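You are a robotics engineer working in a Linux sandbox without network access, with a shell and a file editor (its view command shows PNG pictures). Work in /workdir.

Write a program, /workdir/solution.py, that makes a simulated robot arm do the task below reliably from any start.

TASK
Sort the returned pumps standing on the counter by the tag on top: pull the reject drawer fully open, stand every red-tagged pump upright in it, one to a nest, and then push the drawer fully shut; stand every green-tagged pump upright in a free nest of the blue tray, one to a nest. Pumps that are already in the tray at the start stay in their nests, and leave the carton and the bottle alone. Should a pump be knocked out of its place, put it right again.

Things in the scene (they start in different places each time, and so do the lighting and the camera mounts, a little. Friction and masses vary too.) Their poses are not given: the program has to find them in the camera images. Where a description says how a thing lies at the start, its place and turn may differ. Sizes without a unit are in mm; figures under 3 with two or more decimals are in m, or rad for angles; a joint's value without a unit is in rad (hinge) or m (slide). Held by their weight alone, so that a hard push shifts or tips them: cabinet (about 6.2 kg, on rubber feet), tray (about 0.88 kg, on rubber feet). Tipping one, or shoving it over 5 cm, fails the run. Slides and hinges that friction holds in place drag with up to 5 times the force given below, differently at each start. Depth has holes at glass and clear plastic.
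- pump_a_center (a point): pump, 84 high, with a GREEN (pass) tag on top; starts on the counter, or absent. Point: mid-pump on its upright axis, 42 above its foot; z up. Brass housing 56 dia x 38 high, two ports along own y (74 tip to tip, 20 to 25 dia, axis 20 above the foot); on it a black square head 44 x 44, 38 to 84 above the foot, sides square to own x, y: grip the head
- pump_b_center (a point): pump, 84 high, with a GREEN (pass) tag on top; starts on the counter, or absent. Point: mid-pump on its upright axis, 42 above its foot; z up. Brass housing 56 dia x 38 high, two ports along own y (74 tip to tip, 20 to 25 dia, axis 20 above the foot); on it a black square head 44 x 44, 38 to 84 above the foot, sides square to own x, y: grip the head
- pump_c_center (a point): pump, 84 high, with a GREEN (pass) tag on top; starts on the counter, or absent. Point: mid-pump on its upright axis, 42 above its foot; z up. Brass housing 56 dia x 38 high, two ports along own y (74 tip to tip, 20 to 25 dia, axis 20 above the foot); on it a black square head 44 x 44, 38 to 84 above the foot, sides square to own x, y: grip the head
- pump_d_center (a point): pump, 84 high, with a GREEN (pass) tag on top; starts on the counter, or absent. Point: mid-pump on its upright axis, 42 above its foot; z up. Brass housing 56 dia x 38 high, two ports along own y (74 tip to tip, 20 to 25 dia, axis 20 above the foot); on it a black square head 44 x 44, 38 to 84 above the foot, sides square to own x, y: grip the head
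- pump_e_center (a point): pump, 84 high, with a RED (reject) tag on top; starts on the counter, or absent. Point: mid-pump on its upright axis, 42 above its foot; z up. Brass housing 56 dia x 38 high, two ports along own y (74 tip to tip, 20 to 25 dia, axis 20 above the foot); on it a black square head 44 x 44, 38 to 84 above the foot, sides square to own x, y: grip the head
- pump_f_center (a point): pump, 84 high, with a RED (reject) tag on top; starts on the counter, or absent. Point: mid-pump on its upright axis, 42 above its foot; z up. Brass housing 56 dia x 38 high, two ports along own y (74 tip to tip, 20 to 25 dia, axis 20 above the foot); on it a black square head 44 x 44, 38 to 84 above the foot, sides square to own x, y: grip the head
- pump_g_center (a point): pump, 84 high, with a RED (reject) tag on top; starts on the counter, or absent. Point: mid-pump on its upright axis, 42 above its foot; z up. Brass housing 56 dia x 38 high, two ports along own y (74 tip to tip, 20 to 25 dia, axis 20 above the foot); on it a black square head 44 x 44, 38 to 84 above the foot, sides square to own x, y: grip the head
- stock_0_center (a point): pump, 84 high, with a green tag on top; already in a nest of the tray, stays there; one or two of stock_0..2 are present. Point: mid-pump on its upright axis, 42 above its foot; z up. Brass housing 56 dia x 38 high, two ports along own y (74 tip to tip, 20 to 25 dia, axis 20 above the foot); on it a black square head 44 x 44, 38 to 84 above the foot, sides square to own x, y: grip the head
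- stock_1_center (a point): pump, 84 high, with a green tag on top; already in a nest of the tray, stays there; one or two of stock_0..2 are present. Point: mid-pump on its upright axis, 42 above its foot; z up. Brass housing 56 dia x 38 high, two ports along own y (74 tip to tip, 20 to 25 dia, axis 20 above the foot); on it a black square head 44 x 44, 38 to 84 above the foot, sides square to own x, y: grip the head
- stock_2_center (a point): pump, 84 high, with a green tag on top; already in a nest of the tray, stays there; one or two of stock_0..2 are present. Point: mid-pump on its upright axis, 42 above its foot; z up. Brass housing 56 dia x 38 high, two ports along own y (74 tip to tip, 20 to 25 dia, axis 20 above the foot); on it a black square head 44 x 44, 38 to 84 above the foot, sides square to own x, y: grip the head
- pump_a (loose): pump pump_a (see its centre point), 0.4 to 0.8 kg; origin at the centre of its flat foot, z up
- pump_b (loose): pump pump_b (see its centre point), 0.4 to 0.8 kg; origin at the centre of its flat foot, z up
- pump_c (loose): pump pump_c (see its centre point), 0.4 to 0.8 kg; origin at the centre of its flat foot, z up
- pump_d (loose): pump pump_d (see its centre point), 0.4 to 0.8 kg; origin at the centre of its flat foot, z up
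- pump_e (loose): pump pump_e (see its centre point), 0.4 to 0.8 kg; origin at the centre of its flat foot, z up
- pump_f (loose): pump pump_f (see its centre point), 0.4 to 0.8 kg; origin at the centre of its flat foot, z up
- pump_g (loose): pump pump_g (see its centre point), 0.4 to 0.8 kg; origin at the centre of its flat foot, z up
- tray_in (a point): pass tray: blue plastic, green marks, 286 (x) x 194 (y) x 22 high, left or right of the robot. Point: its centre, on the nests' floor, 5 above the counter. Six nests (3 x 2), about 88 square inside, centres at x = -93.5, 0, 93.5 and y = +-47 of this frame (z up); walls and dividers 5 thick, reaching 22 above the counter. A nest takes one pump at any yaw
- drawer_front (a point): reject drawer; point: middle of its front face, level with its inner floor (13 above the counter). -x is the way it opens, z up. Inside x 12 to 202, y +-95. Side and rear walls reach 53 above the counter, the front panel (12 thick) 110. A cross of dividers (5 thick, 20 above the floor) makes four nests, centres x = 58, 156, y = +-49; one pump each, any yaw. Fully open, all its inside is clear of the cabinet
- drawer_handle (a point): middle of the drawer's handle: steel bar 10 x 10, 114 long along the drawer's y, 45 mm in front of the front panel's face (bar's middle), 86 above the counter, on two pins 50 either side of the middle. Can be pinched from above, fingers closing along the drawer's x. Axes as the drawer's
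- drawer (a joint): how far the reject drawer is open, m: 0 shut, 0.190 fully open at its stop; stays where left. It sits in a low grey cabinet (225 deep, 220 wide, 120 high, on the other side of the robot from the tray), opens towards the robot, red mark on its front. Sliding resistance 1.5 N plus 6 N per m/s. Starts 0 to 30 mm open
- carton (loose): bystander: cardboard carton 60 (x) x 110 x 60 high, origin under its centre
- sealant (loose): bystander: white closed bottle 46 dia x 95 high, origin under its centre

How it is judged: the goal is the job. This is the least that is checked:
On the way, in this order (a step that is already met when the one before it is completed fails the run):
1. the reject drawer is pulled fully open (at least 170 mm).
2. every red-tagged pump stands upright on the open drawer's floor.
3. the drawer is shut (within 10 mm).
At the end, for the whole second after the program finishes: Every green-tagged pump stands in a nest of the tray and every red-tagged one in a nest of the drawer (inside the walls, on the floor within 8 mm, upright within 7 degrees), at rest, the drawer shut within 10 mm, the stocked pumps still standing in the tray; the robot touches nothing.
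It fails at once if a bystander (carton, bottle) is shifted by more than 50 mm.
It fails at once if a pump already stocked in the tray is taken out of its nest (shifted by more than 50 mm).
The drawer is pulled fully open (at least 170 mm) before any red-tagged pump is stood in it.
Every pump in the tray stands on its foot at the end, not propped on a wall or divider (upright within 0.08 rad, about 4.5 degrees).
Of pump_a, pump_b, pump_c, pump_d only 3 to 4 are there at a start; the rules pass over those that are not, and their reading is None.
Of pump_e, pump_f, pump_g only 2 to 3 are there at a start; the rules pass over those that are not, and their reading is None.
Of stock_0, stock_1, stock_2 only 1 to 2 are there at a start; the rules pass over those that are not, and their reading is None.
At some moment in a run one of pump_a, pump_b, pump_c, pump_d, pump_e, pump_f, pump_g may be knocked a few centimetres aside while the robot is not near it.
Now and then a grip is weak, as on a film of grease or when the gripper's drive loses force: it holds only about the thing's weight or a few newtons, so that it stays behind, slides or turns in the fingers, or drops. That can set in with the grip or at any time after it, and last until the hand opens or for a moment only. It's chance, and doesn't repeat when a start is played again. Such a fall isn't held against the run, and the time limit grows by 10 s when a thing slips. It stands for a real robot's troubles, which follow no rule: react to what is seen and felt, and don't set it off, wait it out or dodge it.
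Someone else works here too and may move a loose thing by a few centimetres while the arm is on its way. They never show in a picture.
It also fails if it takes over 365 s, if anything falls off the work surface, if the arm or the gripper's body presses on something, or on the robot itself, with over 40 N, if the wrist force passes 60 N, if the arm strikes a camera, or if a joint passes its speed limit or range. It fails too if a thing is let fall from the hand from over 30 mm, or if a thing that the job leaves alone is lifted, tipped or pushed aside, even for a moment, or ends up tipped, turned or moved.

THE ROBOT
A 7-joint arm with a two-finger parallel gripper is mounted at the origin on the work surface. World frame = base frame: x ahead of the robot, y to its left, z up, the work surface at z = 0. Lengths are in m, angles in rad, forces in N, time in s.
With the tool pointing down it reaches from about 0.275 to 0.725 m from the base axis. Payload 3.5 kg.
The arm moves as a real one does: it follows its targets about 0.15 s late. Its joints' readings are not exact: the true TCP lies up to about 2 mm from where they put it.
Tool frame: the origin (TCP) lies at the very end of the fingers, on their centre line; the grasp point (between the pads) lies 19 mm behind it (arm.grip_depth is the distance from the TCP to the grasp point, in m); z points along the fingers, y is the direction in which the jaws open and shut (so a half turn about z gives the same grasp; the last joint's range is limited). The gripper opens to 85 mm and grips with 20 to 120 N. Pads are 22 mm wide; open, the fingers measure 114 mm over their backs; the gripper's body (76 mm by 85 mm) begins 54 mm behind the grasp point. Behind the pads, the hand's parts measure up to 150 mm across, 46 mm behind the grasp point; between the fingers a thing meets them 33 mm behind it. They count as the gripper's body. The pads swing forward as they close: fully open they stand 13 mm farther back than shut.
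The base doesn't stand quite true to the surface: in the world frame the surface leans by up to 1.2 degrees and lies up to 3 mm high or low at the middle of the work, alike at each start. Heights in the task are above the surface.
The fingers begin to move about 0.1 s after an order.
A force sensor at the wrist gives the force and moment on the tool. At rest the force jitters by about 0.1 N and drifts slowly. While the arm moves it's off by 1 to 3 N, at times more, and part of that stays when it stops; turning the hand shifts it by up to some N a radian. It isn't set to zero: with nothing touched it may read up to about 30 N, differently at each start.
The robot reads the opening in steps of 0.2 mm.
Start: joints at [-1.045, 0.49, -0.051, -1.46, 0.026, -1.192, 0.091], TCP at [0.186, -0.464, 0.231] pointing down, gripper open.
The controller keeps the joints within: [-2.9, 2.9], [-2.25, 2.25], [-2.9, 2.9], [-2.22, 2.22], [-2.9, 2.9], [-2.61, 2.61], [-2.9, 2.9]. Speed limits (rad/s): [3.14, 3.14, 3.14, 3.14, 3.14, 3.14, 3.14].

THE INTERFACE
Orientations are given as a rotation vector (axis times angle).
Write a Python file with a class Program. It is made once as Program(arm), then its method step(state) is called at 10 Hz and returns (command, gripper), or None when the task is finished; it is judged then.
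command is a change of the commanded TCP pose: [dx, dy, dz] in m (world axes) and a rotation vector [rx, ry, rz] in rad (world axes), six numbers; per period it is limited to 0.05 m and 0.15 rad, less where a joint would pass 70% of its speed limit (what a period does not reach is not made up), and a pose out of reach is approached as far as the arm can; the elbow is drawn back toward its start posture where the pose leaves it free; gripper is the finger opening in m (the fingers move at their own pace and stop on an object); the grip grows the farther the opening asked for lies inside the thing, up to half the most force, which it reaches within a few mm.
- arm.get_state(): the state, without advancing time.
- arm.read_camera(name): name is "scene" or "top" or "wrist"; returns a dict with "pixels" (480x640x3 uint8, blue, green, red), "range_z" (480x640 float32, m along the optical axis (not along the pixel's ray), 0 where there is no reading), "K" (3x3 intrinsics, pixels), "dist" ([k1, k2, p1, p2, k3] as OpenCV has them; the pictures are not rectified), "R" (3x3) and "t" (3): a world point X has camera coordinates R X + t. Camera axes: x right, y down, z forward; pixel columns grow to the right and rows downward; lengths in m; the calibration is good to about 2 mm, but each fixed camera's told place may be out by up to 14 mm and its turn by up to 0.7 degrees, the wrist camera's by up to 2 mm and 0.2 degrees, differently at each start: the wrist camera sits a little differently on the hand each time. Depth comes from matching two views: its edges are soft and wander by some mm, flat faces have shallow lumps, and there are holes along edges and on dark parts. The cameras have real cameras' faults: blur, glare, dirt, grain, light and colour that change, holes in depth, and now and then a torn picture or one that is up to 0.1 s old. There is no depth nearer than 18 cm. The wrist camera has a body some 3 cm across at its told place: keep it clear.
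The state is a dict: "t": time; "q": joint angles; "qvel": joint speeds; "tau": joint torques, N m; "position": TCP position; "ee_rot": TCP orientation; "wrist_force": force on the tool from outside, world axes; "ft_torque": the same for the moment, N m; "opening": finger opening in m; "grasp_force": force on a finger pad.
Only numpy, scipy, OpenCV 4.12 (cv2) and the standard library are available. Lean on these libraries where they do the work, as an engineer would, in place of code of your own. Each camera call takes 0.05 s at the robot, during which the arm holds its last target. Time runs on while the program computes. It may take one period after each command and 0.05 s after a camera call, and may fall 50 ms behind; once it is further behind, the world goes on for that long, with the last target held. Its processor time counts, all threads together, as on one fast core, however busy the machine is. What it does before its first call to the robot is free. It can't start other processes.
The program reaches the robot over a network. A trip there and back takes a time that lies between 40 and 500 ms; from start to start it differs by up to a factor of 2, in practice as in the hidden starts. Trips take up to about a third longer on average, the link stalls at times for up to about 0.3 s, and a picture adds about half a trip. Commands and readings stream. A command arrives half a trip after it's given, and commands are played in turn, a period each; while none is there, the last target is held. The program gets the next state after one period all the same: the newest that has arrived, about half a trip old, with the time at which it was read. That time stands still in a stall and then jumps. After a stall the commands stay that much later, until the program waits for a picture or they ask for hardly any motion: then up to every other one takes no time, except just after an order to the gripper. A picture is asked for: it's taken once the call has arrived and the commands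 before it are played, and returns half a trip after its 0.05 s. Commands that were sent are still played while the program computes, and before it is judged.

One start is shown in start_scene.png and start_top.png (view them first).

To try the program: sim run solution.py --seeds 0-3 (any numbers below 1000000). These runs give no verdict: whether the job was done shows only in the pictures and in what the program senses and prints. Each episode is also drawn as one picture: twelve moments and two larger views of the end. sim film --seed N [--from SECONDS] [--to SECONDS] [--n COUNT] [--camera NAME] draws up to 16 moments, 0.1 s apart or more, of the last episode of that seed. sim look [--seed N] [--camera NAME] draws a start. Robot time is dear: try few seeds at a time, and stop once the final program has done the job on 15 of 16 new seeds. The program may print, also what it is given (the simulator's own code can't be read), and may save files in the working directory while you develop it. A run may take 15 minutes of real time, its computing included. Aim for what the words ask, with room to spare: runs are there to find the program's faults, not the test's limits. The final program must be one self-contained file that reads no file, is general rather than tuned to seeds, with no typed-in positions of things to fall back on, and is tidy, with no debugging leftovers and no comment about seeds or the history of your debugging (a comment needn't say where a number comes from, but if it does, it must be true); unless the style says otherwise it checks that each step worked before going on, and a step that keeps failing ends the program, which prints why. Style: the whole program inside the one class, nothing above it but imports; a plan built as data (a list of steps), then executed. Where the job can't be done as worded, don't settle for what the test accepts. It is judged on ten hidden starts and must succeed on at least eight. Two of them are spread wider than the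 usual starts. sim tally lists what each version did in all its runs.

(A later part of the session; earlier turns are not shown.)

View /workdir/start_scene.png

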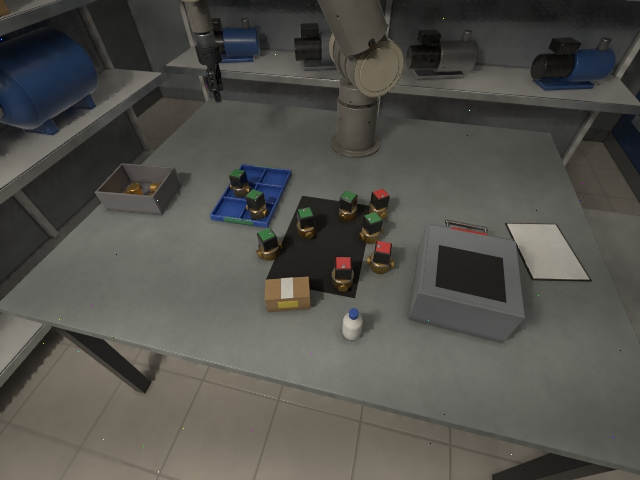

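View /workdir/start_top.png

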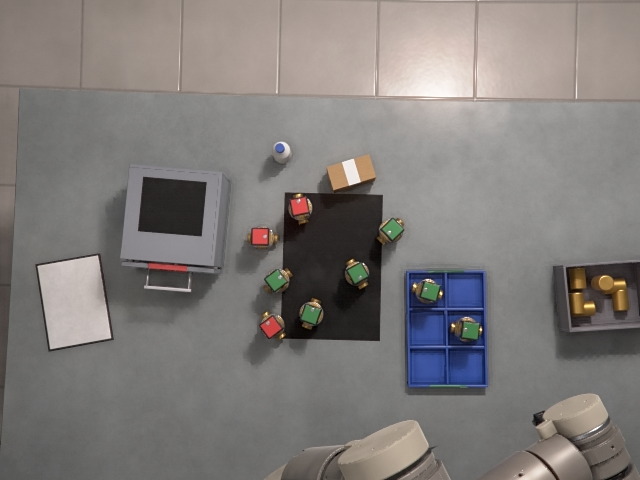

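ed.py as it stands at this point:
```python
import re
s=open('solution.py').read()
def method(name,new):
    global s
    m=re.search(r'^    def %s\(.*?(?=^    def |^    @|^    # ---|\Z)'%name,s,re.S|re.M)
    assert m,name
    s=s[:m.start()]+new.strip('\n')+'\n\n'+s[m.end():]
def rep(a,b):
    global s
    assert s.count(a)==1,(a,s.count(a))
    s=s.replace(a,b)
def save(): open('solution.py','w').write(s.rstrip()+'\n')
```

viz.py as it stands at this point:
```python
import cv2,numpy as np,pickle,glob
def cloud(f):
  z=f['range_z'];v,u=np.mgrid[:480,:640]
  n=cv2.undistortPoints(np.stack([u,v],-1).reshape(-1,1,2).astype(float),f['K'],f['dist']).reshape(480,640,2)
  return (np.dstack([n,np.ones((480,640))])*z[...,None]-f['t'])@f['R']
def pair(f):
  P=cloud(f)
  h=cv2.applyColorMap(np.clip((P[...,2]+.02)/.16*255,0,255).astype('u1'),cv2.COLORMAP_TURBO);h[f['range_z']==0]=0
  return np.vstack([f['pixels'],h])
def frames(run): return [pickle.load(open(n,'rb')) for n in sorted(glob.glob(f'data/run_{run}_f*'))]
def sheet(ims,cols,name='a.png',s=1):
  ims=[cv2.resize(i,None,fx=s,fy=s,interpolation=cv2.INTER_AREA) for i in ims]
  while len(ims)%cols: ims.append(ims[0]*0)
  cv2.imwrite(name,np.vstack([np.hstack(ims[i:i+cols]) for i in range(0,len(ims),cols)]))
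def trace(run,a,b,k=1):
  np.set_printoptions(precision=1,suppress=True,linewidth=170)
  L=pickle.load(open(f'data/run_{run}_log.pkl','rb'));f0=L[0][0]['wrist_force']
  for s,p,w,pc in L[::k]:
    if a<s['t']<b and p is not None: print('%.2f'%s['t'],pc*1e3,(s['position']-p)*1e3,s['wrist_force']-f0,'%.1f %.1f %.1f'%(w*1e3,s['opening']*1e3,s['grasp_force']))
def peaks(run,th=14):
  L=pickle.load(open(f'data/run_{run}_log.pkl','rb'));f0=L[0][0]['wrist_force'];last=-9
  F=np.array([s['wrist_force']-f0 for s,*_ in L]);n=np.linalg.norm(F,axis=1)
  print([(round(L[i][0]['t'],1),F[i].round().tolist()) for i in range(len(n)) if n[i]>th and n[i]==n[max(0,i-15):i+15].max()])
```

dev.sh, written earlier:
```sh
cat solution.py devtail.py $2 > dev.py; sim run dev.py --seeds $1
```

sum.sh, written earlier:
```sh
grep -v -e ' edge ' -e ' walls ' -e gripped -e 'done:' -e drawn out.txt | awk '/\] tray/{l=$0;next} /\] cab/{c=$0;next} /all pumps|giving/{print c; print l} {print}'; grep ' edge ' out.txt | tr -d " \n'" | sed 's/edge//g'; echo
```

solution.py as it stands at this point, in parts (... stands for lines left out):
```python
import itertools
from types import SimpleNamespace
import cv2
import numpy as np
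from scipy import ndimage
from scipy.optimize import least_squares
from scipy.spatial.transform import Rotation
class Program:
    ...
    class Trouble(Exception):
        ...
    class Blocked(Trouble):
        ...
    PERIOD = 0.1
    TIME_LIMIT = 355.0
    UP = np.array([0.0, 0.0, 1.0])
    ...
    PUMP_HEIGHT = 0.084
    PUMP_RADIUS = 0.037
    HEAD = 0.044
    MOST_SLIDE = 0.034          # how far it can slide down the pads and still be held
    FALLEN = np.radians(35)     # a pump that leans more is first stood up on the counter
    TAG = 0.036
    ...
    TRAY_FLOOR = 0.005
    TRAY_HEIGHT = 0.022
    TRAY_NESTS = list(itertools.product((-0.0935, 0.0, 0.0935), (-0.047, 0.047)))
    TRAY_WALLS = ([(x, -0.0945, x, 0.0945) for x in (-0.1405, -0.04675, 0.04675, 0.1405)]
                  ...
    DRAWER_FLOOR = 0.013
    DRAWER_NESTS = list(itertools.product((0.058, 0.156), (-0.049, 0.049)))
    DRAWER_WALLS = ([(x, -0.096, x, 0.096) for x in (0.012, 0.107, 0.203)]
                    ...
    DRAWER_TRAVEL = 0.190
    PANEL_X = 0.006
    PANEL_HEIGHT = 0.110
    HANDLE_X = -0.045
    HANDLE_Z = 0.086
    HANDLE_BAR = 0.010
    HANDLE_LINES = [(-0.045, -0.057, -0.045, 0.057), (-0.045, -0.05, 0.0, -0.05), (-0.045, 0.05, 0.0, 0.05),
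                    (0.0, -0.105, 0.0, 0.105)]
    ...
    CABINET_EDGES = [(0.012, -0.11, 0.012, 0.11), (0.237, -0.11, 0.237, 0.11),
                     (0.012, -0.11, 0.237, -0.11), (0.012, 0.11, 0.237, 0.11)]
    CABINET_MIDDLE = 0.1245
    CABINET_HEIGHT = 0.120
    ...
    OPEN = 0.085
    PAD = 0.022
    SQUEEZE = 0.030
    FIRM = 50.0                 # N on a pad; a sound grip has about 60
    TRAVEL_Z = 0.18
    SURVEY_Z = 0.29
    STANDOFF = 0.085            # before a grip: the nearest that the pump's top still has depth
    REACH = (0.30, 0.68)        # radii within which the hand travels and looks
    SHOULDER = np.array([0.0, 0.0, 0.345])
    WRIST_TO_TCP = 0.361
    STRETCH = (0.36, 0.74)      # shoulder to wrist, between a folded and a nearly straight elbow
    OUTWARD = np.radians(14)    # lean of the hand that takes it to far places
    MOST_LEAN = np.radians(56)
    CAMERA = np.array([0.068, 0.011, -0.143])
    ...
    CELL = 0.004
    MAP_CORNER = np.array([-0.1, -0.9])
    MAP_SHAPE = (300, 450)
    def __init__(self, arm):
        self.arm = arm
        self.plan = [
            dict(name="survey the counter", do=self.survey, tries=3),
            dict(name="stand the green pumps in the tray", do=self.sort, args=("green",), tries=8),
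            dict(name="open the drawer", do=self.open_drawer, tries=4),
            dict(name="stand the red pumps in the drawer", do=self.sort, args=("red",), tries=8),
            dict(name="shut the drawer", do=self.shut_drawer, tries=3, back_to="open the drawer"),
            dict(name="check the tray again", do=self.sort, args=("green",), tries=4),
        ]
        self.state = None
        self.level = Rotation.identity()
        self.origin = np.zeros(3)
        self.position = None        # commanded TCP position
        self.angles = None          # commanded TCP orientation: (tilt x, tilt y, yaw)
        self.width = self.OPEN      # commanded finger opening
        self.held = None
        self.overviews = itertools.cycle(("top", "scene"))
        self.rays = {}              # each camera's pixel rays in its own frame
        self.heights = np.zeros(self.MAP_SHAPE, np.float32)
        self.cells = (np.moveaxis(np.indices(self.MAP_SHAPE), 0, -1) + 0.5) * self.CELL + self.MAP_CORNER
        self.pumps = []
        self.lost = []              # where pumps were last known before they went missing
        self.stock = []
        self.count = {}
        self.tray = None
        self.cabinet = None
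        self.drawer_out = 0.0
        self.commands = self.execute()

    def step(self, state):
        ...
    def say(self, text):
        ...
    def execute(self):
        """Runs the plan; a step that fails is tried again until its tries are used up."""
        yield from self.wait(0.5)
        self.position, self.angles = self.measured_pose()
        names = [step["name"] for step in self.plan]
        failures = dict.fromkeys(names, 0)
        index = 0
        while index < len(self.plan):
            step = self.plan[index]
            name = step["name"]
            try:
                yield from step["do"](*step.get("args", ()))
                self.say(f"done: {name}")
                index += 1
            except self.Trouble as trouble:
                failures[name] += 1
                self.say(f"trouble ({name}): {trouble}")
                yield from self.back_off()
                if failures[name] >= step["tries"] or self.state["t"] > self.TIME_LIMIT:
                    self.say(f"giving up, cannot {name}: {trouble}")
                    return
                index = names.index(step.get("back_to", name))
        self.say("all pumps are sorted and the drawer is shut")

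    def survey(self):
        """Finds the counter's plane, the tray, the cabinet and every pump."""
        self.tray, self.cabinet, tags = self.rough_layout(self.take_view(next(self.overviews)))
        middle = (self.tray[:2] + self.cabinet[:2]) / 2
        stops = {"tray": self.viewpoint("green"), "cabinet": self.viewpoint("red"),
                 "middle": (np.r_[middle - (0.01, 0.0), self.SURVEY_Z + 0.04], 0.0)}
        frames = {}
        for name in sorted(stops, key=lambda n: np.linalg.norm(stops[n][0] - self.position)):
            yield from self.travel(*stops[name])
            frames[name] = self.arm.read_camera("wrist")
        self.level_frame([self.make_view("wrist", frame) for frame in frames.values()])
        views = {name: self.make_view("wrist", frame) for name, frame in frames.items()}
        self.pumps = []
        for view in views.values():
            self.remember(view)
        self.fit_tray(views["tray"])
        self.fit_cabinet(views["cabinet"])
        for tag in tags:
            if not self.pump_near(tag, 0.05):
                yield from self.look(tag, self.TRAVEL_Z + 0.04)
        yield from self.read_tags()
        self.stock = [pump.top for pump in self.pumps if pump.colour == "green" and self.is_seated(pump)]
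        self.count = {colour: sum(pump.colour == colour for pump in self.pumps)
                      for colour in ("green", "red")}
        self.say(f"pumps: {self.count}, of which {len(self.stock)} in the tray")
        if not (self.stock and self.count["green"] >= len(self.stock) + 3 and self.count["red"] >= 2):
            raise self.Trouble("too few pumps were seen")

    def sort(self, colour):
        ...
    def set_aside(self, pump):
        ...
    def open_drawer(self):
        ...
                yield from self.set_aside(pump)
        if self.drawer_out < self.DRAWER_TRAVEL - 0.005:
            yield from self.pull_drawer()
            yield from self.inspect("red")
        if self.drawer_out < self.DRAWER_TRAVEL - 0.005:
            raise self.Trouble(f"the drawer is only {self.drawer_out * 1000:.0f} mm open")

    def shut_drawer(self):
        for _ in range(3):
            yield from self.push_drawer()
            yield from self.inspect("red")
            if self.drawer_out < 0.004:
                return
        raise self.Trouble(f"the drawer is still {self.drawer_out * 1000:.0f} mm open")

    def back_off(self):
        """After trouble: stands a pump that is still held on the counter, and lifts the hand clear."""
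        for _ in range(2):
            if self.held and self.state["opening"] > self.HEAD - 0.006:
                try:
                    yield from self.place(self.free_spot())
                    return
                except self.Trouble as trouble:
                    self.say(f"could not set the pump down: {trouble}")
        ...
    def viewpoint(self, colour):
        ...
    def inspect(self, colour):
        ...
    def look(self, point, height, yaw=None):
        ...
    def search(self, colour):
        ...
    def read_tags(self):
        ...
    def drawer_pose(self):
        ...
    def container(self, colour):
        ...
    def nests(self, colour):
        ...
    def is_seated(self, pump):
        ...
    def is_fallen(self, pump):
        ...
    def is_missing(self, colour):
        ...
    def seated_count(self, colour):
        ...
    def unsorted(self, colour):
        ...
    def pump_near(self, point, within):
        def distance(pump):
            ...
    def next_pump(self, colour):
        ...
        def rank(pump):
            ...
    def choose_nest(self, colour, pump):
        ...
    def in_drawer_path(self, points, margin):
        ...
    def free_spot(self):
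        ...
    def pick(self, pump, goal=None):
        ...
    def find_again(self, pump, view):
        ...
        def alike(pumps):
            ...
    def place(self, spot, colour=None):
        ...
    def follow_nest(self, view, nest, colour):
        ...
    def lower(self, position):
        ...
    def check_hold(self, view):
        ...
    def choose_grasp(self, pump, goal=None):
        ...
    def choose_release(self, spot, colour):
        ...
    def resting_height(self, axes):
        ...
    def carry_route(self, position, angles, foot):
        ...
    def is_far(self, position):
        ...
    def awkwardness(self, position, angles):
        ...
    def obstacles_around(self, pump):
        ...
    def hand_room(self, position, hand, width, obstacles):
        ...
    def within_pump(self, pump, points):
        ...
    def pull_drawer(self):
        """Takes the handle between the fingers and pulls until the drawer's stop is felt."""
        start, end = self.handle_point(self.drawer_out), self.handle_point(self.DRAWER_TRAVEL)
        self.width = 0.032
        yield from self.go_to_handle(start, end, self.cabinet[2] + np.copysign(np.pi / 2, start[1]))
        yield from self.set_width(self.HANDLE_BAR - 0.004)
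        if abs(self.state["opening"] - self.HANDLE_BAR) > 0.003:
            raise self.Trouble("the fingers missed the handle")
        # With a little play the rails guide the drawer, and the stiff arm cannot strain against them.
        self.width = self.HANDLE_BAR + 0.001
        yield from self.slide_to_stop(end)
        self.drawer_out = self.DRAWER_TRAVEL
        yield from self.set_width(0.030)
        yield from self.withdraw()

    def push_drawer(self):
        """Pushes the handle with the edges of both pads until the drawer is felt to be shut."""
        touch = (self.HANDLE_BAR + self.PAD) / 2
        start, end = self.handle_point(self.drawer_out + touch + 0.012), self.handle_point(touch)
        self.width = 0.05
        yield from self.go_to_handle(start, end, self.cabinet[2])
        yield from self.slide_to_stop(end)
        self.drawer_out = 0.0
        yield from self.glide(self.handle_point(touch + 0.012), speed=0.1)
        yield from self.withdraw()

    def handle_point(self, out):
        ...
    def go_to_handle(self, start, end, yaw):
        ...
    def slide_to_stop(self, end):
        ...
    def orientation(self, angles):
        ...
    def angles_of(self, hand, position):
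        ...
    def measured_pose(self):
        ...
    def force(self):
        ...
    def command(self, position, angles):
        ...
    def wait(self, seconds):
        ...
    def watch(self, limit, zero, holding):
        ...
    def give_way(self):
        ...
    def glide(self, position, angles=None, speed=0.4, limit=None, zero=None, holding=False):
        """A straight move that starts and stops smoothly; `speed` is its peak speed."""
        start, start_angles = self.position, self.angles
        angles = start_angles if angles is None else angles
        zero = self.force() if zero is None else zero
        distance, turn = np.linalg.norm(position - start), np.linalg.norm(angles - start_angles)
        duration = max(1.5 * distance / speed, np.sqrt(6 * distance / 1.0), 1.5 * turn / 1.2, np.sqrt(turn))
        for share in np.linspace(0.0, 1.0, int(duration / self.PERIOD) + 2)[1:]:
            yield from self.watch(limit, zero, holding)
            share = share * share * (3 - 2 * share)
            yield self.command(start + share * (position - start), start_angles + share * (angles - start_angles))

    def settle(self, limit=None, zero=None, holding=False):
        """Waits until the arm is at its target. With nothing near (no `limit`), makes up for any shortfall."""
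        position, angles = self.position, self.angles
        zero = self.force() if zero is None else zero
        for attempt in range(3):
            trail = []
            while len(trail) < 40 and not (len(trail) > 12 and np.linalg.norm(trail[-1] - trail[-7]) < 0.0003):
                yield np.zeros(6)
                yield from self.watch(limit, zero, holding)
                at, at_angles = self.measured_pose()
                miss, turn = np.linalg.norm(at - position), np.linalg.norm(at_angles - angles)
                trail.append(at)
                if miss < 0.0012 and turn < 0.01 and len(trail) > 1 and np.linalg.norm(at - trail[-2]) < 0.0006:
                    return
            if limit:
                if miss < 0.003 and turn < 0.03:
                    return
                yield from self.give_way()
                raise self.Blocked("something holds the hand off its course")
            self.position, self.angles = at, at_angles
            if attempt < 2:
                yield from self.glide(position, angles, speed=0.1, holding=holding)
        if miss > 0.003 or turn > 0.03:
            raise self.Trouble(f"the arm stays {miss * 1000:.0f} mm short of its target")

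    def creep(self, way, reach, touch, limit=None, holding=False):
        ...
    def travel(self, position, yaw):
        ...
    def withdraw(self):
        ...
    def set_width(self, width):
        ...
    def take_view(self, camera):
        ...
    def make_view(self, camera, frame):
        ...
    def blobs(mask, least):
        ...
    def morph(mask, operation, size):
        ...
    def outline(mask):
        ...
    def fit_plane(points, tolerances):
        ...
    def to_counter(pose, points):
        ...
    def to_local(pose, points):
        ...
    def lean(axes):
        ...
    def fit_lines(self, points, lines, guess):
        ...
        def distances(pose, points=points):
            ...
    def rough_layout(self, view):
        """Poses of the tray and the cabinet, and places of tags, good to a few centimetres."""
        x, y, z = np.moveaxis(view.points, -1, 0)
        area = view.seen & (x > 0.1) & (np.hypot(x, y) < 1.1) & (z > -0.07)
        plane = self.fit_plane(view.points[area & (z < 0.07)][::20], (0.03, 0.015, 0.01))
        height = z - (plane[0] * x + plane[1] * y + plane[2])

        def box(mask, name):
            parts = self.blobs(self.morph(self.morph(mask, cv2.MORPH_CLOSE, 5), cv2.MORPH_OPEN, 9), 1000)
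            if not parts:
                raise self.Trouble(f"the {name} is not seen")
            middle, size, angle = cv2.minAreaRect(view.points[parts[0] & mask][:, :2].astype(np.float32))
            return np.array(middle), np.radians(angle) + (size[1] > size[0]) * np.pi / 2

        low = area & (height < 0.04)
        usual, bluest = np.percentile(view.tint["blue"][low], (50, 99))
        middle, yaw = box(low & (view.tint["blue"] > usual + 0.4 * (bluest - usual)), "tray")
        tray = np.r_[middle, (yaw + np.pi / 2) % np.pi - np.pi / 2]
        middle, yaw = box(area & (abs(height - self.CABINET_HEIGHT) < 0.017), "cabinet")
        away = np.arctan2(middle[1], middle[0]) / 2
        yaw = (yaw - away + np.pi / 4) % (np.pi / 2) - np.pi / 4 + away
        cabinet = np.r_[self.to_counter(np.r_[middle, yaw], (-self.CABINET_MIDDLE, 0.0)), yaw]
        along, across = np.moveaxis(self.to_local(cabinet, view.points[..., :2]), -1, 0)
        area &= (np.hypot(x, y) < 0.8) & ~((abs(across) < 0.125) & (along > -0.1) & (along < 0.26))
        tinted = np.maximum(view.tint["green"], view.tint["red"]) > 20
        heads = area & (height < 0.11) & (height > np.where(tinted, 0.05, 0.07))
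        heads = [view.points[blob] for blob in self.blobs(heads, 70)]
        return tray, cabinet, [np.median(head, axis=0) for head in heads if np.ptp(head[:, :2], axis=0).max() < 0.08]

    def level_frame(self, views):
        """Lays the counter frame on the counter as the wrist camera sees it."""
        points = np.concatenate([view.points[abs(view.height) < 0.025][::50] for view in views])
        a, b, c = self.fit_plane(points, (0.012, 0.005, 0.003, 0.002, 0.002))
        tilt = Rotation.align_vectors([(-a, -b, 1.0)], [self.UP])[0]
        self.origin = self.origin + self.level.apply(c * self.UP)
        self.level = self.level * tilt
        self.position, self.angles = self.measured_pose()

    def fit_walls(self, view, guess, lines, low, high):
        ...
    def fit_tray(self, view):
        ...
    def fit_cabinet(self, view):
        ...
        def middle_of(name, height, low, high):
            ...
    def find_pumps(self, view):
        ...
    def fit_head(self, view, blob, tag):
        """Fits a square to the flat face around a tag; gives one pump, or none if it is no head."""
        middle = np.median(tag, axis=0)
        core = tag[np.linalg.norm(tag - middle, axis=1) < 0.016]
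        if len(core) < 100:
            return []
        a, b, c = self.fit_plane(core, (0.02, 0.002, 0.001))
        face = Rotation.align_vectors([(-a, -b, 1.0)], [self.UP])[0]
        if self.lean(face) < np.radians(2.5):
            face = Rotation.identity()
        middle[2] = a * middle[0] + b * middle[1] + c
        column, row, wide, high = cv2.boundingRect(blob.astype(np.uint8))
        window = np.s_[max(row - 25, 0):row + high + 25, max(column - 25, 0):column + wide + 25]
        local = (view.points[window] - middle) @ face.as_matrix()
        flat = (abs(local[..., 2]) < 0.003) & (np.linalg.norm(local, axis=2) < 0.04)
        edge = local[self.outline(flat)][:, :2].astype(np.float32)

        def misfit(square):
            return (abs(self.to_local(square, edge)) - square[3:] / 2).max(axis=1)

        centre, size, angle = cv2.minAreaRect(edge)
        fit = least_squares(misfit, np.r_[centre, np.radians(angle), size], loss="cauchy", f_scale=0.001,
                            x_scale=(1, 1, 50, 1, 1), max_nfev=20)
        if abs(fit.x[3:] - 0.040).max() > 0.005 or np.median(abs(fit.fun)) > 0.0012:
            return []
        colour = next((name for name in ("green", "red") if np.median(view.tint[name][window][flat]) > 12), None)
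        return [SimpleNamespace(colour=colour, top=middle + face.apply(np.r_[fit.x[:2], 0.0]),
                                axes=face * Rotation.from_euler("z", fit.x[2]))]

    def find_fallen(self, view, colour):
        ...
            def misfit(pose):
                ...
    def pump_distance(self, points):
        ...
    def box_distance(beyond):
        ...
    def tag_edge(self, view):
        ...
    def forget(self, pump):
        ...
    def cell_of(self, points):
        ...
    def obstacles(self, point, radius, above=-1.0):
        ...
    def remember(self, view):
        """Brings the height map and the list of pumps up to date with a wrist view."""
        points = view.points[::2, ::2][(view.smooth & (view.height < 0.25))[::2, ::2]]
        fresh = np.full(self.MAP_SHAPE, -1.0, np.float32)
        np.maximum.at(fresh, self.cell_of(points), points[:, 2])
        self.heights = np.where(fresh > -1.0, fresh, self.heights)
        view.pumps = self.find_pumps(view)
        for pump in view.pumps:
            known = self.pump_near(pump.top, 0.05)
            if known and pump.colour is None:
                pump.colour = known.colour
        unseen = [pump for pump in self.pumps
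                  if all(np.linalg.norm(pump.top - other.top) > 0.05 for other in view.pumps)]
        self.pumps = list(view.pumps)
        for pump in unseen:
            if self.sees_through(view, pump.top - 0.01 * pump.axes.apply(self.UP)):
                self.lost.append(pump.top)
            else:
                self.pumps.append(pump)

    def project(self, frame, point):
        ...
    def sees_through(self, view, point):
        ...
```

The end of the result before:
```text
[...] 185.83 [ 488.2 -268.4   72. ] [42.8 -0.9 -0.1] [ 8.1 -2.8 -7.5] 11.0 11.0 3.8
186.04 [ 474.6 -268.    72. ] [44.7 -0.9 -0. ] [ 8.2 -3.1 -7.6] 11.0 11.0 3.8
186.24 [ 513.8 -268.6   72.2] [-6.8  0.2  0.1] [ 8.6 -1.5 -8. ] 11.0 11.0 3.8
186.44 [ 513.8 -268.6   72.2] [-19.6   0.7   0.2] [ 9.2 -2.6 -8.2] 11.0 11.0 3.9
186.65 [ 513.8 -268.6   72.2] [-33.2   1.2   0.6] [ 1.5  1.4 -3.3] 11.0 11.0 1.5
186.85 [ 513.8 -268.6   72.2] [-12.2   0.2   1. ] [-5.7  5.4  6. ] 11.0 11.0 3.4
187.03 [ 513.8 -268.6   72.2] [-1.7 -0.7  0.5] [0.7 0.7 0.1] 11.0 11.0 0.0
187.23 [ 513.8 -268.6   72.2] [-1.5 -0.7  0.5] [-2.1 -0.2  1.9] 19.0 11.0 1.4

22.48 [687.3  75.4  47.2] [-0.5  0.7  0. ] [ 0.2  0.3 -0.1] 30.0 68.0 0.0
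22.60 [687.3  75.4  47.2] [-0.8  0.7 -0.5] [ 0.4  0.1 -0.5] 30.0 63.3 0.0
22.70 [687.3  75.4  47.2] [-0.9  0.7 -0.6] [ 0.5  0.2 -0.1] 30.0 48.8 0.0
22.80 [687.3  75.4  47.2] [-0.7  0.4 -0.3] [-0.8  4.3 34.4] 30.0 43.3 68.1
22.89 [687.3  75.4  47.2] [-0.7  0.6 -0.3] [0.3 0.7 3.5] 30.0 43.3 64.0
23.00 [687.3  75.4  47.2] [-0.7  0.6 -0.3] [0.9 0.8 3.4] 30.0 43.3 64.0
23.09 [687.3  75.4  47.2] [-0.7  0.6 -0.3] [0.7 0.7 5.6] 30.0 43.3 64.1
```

```bash
cd /workdir; python3 - <<'E'
from ed import *
method('slide_to_stop','''
    def slide_to_stop(self, end, zero):
        """Moves the drawer to just short of `end`, then on until the force rises above the drawer's drag."""
        way = (end - self.position) / np.linalg.norm(end - self.position)
        yield from self.glide(end - 0.005 * way, speed=0.07, limit=25.0, zero=zero)
        yield from self.creep(way, 0.016, 5.0, limit=25.0)
''')
rep('''        yield from self.set_width(self.HANDLE_BAR - 0.004)
''','''        zero = self.force()
        yield from self.set_width(self.HANDLE_BAR - 0.004)
''')
rep('''        yield from self.slide_to_stop(end)
        self.drawer_out = self.DRAWER_TRAVEL''','''        yield from self.slide_to_stop(end, zero)
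        self.drawer_out = self.DRAWER_TRAVEL''')
rep('''        yield from self.slide_to_stop(end)
''','''        self.pumps = [pump for pump in self.pumps if not (pump.colour == "red" and self.is_seated(pump))]
        yield from self.slide_to_stop(end, self.force())
''')
rep("if miss < 0.003 and turn < 0.03:","if miss < 0.005 and turn < 0.05:")
method('shut_drawer','''
    def shut_drawer(self):
        """Pushes the drawer shut; one that is left a little ajar is pushed again."""
        for _ in range(3):
            yield from self.push_drawer()
            yield from self.inspect("red")
            if self.drawer_out < 0.003:
                return
            if self.drawer_out > 0.025:
                break
        raise self.Trouble(f"the drawer is still {self.drawer_out * 1000:.0f} mm open")
''')
save()
E
rm data/run_142426*; sh dev.sh 13,16,17,18 > out.txt; sh sum.sh; grep -A1 'open the drawer' out.txt | grep cab
```

```text
seed 13: ran (163.67 s, 0.76 s of it while the program computed)
  peaks (forces smoothed over 0.04 s; joint_speed as a share of its limit): {'wrist_N': 25.44, 'joint_speed': 0.41}; upsets: ['pump_e was moved 32 mm at 12.9 s', 'pump_a knocked at 53.4 s']
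  printed:
    data/run_142426
    [  9.8 s] pumps: {'green': 4, 'red': 3}, of which 1 in the tray
    [144.0 s] red (0.4 -1.6 0.1|0.0) (1.7 -2.0 -0.1|0.0) (0.3 -0.6 0.1|0.0)
    [158.7 s] cab [ 611.7 -271.9   -1.8] out -1.0
    [161.9 s] tray [512.1 328.9  -3.8] (0.5 -1.1 1.4|0.0) (2.7 -0.8 0.9|0.0) (4.6 5.1 0.7|0.0)
    [161.9 s] all pumps are sorted and the drawer is shut
seed 16: ran (174.6 s, 0.72 s of it while the program computed)
  peaks (forces smoothed over 0.04 s; joint_speed as a share of its limit): {'wrist_N': 16.57, 'joint_speed': 0.32}; upsets: ['pump_e was moved 20 mm at 10.9 s']
  printed:
    data/run_271042
    [ 12.2 s] pumps: {'green': 5, 'red': 3}, of which 2 in the tray
    [155.3 s] red (-0.8 -0.4 0.2|0.0) (0.5 -0.4 0.3|0.0) (0.2 -1.6 0.4|0.0)
    [169.4 s] cab [ 547.1 -279.2   -1.1] out -1.1
    [172.8 s] tray [434.5 344.4   2.4] (1.1 1.3 1.3|0.0) (0.7 -0.0 1.1|0.0) (1.1 1.5 1.3|0.0)
    [172.8 s] all pumps are sorted and the drawer is shut
seed 17: ran (143.37 s, 0.56 s of it while the program computed)
  peaks (forces smoothed over 0.04 s; joint_speed as a share of its limit): {'wrist_N': 21.9, 'joint_speed': 0.35}; upsets: ['pump_e knocked at 44.3 s']
  printed:
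    data/run_574395
    [ 13.0 s] pumps: {'green': 5, 'red': 2}, of which 2 in the tray
    [126.0 s] red (0.2 0.2 1.0|0.0) (0.2 -0.3 0.6|0.0)
    [138.3 s] cab [580.3 384.2  -1.1] out -1.0
    [141.6 s] tray [ 470.5 -269.4    0.6] (0.2 -1.0 0.4|0.0) (1.1 -0.7 0.7|0.0) (1.0 0.1 0.7|0.0)
    [141.6 s] all pumps are sorted and the drawer is shut
seed 18: ran (188.22 s, 0.82 s of it while the program computed)
  peaks (forces smoothed over 0.04 s; joint_speed as a share of its limit): {'wrist_N': 21.42, 'joint_speed': 0.37}; upsets: ['pump_d knocked at 8.6 s', 'pump_e was moved 35 mm at 20.6 s']
  printed:
    data/run_250226
    [ 16.8 s] pumps: {'green': 5, 'red': 3}, of which 2 in the tray
    [ 72.9 s] the pump may have slid in the fingers; feeling for the floor
    [155.0 s] the pump may have slid in the fingers; feeling for the floor
    [168.1 s] red (-0.1 -1.1 0.5|0.0) (0.0 0.4 0.5|0.0) (0.5 -1.6 0.4|0.0)
    [182.9 s] cab [ 598.7 -384.3   -2.9] out -0.6
    [186.4 s] tray [6.099e+02 3.229e+02 4.000e-01] (0.1 0.1 1.7|0.0) (-0.4 1.3 1.2|0.0) (0.9 0.4 1.4|0.0)
    [186.4 s] all pumps are sorted and the drawer is shut
4 run
[-0.1,0.2][0.5,1.5][1.4,2.2][1.1,1.3][0.5,1.3][0.9,1.6][0.3,1.2][-0.2,0.5][0.3,1.3][-1.4,-0.5][1.8,1.9][0.4,1.3][3.5,3.5][-0.6,-0.3][3.4,3.5][0.3,0.8][0.4,0.1][0.1,0.7][1.8,1.1][1.9,-3.1][4.1,4.4][1.1,1.7][1.3,-4.2]
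    [ 86.1 s] cab [ 611.7 -271.9   -1.6] out 187.9
    [ 96.3 s] cab [ 547.6 -279.3   -1. ] out 188.1
    [ 89.6 s] cab [581.3 383.9  -1. ] out 187.8
    [106.1 s] cab [ 598.8 -383.7   -3.1] out 188.7
```

```bash
cd /workdir; python3 - <<'E'
from ed import *
rep('''        self.position, self.angles = self.measured_pose()
        names =''','''        self.position, self.angles = self.measured_pose()
        self.home = self.position, self.angles[2]
        names =''')
rep('''        self.width = self.OPEN      #''','''        self.home = None            # where the hand starts, clear of the fixed cameras' view
        self.width = self.OPEN      #''')
rep('''        self.tray, self.cabinet, tags = self.rough''','''        yield from self.travel(*self.home)
        self.tray, self.cabinet, heads = self.rough''')
rep('''        for tag in tags:
            if not self.pump_near(tag, 0.05):
                yield from self.look(tag, self.TRAVEL_Z + 0.04)
''','''        for head, colour in heads:
            if not self.pump_near(head, 0.05):
                view = yield from self.look(head, self.TRAVEL_Z + 0.04)
                if colour and not self.pump_near(head, 0.05):
                    self.pumps += self.find_fallen(view, colour)
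''')
rep('''        heads = area & (height < 0.11) & (height > np.where(tinted, 0.05, 0.07))
        heads = [view.points[blob] for blob in self.blobs(heads, 70)]
        return tray, cabinet, [np.median(head, axis=0) for head in heads if np.ptp(head[:, :2], axis=0).max() < 0.08]
''','''        heads = [(np.median(view.points[blob], axis=0), self.colour_of(view, blob))
                 for blob in self.blobs(area & (height < 0.11) & (height > np.where(tinted, 0.05, 0.07)), 70)
                 if np.ptp(view.points[blob][:, :2], axis=0).max() < 0.08]
        return tray, cabinet, heads

    @staticmethod
    def colour_of(view, mask):
        return next((name for name in ("green", "red") if np.median(view.tint[name][mask]) > 12), None)
''')
rep("and places of tags, good","and the place and colour of what may be heads; good")
rep('''        colour = next((name for name in ("green", "red") if np.median(view.tint[name][window][flat]) > 12), None)
        return [SimpleNamespace(colour=colour, top''','''        return [SimpleNamespace(colour=self.colour_of(view, blob), top''')
rep("other.top) > 0.05 for other in view.pumps","other.top) > 0.07 for other in view.pumps")
save()
E
cat > inj2.py <<'E'
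_B2=Program
class Program(_B2):
    _n={'green':0,'red':0}; _did=False; _off=None
    def place(s,spot,colour=None):
        s._off=None
        if colour:
            s._n[colour]+=1
            if s._n[colour]==2:
                c=np.mean(s.nests(colour),0); d=c-spot; k=int(s.state['t']*10)%2
                o=np.zeros(3);o[k]=np.sign(d[k]+1e-4)*0.026; o[2]=0.022; s._off=o; print('inject',o)
        return (yield from super().place(spot,colour))
    def lower(s,p):
        if s._off is None: yield from super().lower(p); return
        p=p+s._off
        yield from s.glide(np.r_[p[:2],s.position[2]]); yield from s.glide(p,speed=.1); yield from s.settle()
    def open_drawer(s):
        if not s._did:
            s._did=True
            yield from s.pick(s.next_pump('red'))
            sp=np.r_[s.to_counter(s.cabinet,(-.15,-np.sign(s.cabinet[1])*.11)),0]
            yield from s.place(sp); print('inject path')
        yield from super().open_drawer()
E
python3 -c "
from viz import *
F=[d for d in frames(250226) if d['held'] and (66<d['t']<74 or 148<d['t']<156)]
sheet([d['f']['pixels'][200:480,150:430] for d in F],4,s=1.5)
L=pickle.load(open('data/run_250226_log.pkl','rb'))
for i in range(len(L)-1):
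  if L[i][2]==.03 and L[i+1][2]>.04: print(round(L[i][0]['t']),round(L[i][3][2]*1e3,1),end='; ')
"; sh dev.sh 19,20,21 inj2.py > out.txt; grep -v -e ' edge ' -e ' walls ' out.txt
```

View /workdir/a.png

```text
35 52.0; 56 53.7; 82 55.6; 103 180.0; 121 60.0; 139 60.5; 165 64.1; seed 19: ran (277.33 s, 1.68 s of it while the program computed)
  peaks (forces smoothed over 0.04 s; joint_speed as a share of its limit): {'wrist_N': 20.16, 'joint_speed': 0.45}; upsets: ['pump_g knocked at 13.6 s']
  printed:
    data/run_205243
    [ 10.2 s] tray [4.503e+02 3.148e+02 1.000e-01] (3.0 2.2 1.0|0.0)
    [ 10.2 s] cab [ 572.2 -356.9   -3.2] out 16.9
    [ 16.4 s] pumps: {'green': 4, 'red': 2}, of which 1 in the tray
    [ 16.4 s] done: survey the counter
    [ 18.6 s] tray [4.503e+02 3.146e+02 2.000e-01] 
    [ 25.9 s] gripped a green pump
    [ 35.8 s] tray [4.503e+02 3.146e+02 2.000e-01] (-0.3 2.0 1.3|0.0)
    [ 43.1 s] gripped a green pump
    inject [0.    0.026 0.022]
    [ 52.1 s] tray [4.502e+02 3.146e+02 2.000e-01] (-0.4 1.7 1.3|0.0)
    [ 63.5 s] gripped a green pump
    [ 79.7 s] tray [ 4.501e+02  3.147e+02 -1.000e-01] (-1.2 2.3 1.6|0.0) (-0.5 1.6 1.2|0.0)
    [ 88.4 s] gripped a green pump
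    [101.6 s] tray [4.501e+02 3.147e+02 1.000e-01] (-1.5 1.9 1.8|0.0) (-0.4 1.7 1.4|0.0) (-0.0 3.1 1.4|0.0)
    [101.6 s] done: stand the green pumps in the tray
    [110.2 s] gripped a red pump
    inject path
    [120.7 s] cab [ 572.6 -357.3   -3.3] out 18.2
    [127.4 s] gripped a red pump
    [152.4 s] cab [ 571.5 -357.3   -3.1] out 188.0
    [152.4 s] done: open the drawer
    [153.1 s] cab [ 571.7 -357.1   -3.2] out 188.5
    [159.9 s] gripped a red pump
    [172.0 s] cab [ 571.7 -357.1   -3.1] out 188.3
    [179.2 s] gripped a red pump
    inject [0.026 0.    0.022]
    [189.8 s] cab [ 571.2 -357.1   -3.1] out 188.5
    [198.5 s] gripped a red pump
    [222.2 s] gripped a red pump
    [240.1 s] cab [ 571.2 -357.1   -3.1] out 188.7
    [246.8 s] gripped a red pump
    [257.4 s] cab [ 571.2 -357.2   -2.9] out 188.3
    [257.4 s] done: stand the red pumps in the drawer
    [257.4 s] red (0.6 1.7 0.9|0.0) (1.6 2.0 0.7|0.0)
    [271.7 s] cab [ 570.5 -357.    -3.3] out -1.5
    [271.7 s] done: shut the drawer
    [275.4 s] tray [4.501e+02 3.148e+02 2.000e-01] (-1.5 1.7 1.6|0.0) (-0.3 1.5 1.2|0.0) (-0.5 3.3 1.3|0.0)
    [275.4 s] done: check the tray again
    [275.4 s] all pumps are sorted and the drawer is shut
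seed 20: ran (263.43 s, 3.82 s of it while the program computed)
  peaks (forces smoothed over 0.04 s; joint_speed as a share of its limit): {'wrist_N': 27.69, 'joint_speed': 0.58}; upsets: ['pump_e was moved 26 mm at 12.1 s']
  printed:
    data/run_501078
    [ 10.8 s] tray [580.5 291.6   3.3] (-1.8 -2.2 1.1|0.0) (-1.6 0.4 0.8|0.0)
    [ 10.8 s] cab [ 5.488e+02 -3.789e+02 -2.000e-01] out 8.2
    [ 13.3 s] pumps: {'green': 5, 'red': 3}, of which 2 in the tray
    [ 13.3 s] done: survey the counter
    [ 15.8 s] tray [580.6 292.1   3.4] 
    [ 22.6 s] gripped a green pump
    [ 34.5 s] tray [580.7 291.8   3.3] (1.1 0.6 0.8|0.0)
    [ 43.1 s] gripped a green pump
    inject [0.    0.026 0.022]
    [ 53.9 s] tray [580.6 291.4   3.3] (1.0 1.1 0.9|0.0)
    [ 64.4 s] gripped a green pump
    [ 81.2 s] tray [580.7 291.7   3.3] (-1.4 0.4 0.9|0.0) (1.3 0.9 0.9|0.0)
    [ 88.6 s] gripped a green pump
    [ 99.9 s] tray [580.5 291.9   3.3] (-1.2 -0.1 1.0|0.0) (1.1 0.9 0.9|0.0) (1.8 1.6 1.0|0.0)
    [ 99.9 s] done: stand the green pumps in the tray
    [107.0 s] gripped a red pump
    inject path
    [118.7 s] cab [ 5.486e+02 -3.793e+02  1.000e-01] out 7.9
    [125.1 s] gripped a red pump
    [150.4 s] cab [ 5.482e+02 -3.795e+02  2.000e-01] out 188.0
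    [150.4 s] done: open the drawer
    [151.1 s] cab [ 5.484e+02 -3.795e+02  1.000e-01] out 188.6
    [158.2 s] gripped a red pump
    [168.6 s] cab [ 5.483e+02 -3.792e+02  1.000e-01] out 188.5
    [175.9 s] gripped a red pump
    inject [ 0.    -0.026  0.022]
    [186.6 s] cab [ 5.483e+02 -3.793e+02  2.000e-01] out 188.5
    [190.8 s] trouble (stand the red pumps in the drawer): the red pump is no longer where it was
    [193.8 s] cab [ 5.483e+02 -3.792e+02  1.000e-01] out 188.5
    [196.1 s] trouble (stand the red pumps in the drawer): the red pump is no longer where it was
    [198.6 s] cab [ 5.482e+02 -3.794e+02  3.000e-01] out 188.8
    [200.7 s] trouble (stand the red pumps in the drawer): the red pump is no longer where it was
    [203.1 s] cab [ 5.482e+02 -3.793e+02  1.000e-01] out 188.8
    [211.2 s] gripped a red pump
    [216.6 s] the nest has been moved; following it
    [224.9 s] cab [ 5.481e+02 -3.792e+02  3.000e-01] out 188.1
    [232.5 s] trouble (stand the red pumps in the drawer): the hand met 20 N
    [237.0 s] cab [ 5.483e+02 -3.796e+02  1.000e-01] out 187.9
    [239.2 s] trouble (stand the red pumps in the drawer): the red pump is no longer where it was
    [241.8 s] cab [ 5.484e+02 -3.802e+02  3.000e-01] out 188.6
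    [249.4 s] trouble (stand the red pumps in the drawer): the hand met 25 N
    [253.7 s] cab [ 548.6 -381.3    0.6] out 187.8
    [255.8 s] trouble (stand the red pumps in the drawer): the red pump is no longer where it was
    [258.3 s] cab [ 5.487e+02 -3.811e+02  4.000e-01] out 187.7
    [261.6 s] trouble (stand the red pumps in the drawer): the red pump is no longer where it was
    [262.0 s] giving up, cannot stand the red pumps in the drawer: the red pump is no longer where it was
seed 21: ran (329.75 s, 2.6 s of it while the program computed)
  peaks (forces smoothed over 0.04 s; joint_speed as a share of its limit): {'wrist_N': 21.08, 'joint_speed': 0.68}; upsets: ['pump_b knocked at 50.8 s']
  printed:
    data/run_315842
    [  9.8 s] tray [ 466.2 -347.1   -2.8] (-1.3 1.8 2.2|0.0) (-0.8 2.4 1.1|0.0)
    [  9.8 s] cab [639.2 275.   -2.8] out 5.1
    [ 13.0 s] pumps: {'green': 6, 'red': 3}, of which 2 in the tray
    [ 13.0 s] done: survey the counter
    [ 15.5 s] tray [ 466.  -347.1   -2.8] 
    [ 23.0 s] gripped a green pump
    [ 35.2 s] tray [ 466.1 -347.4   -2.6] (-0.6 -0.3 1.0|0.0)
    [ 42.2 s] gripped a green pump
    inject [0.026 0.    0.022]
    [ 51.6 s] tray [ 467.8 -347.9   -2.2] (-1.8 -0.4 1.0|0.0)
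    [ 62.0 s] gripped a green pump
    [ 79.1 s] tray [ 468.1 -347.9   -2. ] (-2.0 -0.7 1.0|0.0)
    [ 86.5 s] gripped a green pump
    [ 97.6 s] tray [ 467.8 -348.1   -2.2] (-2.0 -0.1 1.0|0.0) (1.4 -1.4 1.2|0.0)
    [104.8 s] gripped a green pump
    [114.7 s] tray [ 467.9 -347.7   -2.3] (-1.7 -0.2 1.1|0.0) (0.3 -1.8 1.0|0.0) (1.0 -1.8 1.2|0.0)
    [123.0 s] gripped a green pump
    [134.9 s] tray [ 467.9 -347.7   -2.1] (-1.8 -0.6 1.1|0.0) (0.7 -2.2 1.1|0.0) (1.0 -1.9 1.2|0.0) (0.7 -1.0 1.2|0.0)
    [134.9 s] done: stand the green pumps in the tray
    [142.8 s] gripped a red pump
    inject path
    [152.7 s] cab [639.3 275.6  -3. ] out 5.3
    [160.3 s] gripped a red pump
    [187.6 s] cab [639.2 275.   -2.8] out 189.1
    [187.6 s] done: open the drawer
    [188.4 s] cab [639.4 275.   -2.7] out 189.0
    [196.3 s] gripped a red pump
    [207.5 s] cab [639.4 275.2  -2.9] out 188.9
    [215.0 s] gripped a red pump
    inject [0.026 0.    0.022]
    [224.9 s] cab [638.9 275.2  -2.8] out 188.3
    [233.4 s] gripped a red pump
    [257.0 s] gripped a red pump
    [273.3 s] cab [639.1 275.1  -2.8] out 188.8
    [280.8 s] gripped a red pump
    [290.7 s] cab [638.8 275.   -2.8] out 188.5
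    [298.5 s] gripped a red pump
    [311.0 s] cab [639.  275.2  -2.8] out 188.8
    [311.0 s] done: stand the red pumps in the drawer
    [311.0 s] red (1.2 -0.6 1.9|0.0) (1.1 -0.0 1.8|0.0) (0.8 -1.4 1.5|0.0)
    [324.4 s] cab [638.3 275.7  -3.1] out -1.2
    [324.4 s] done: shut the drawer
    [327.8 s] tray [ 467.8 -348.    -2. ] (-2.0 -0.9 1.1|0.0) (0.5 -1.3 1.0|0.0) (1.2 -0.0 1.2|0.0) (1.0 -1.0 1.2|0.0)
    [327.8 s] done: check the tray again
    [327.8 s] all pumps are sorted and the drawer is shut
seed 19 drawn, picture: /workdir/pics/film_31_19.png
seed 20 drawn, picture: /workdir/pics/film_31_20.png
seed 21 drawn, picture: /workdir/pics/film_31_21.png
3 run
```

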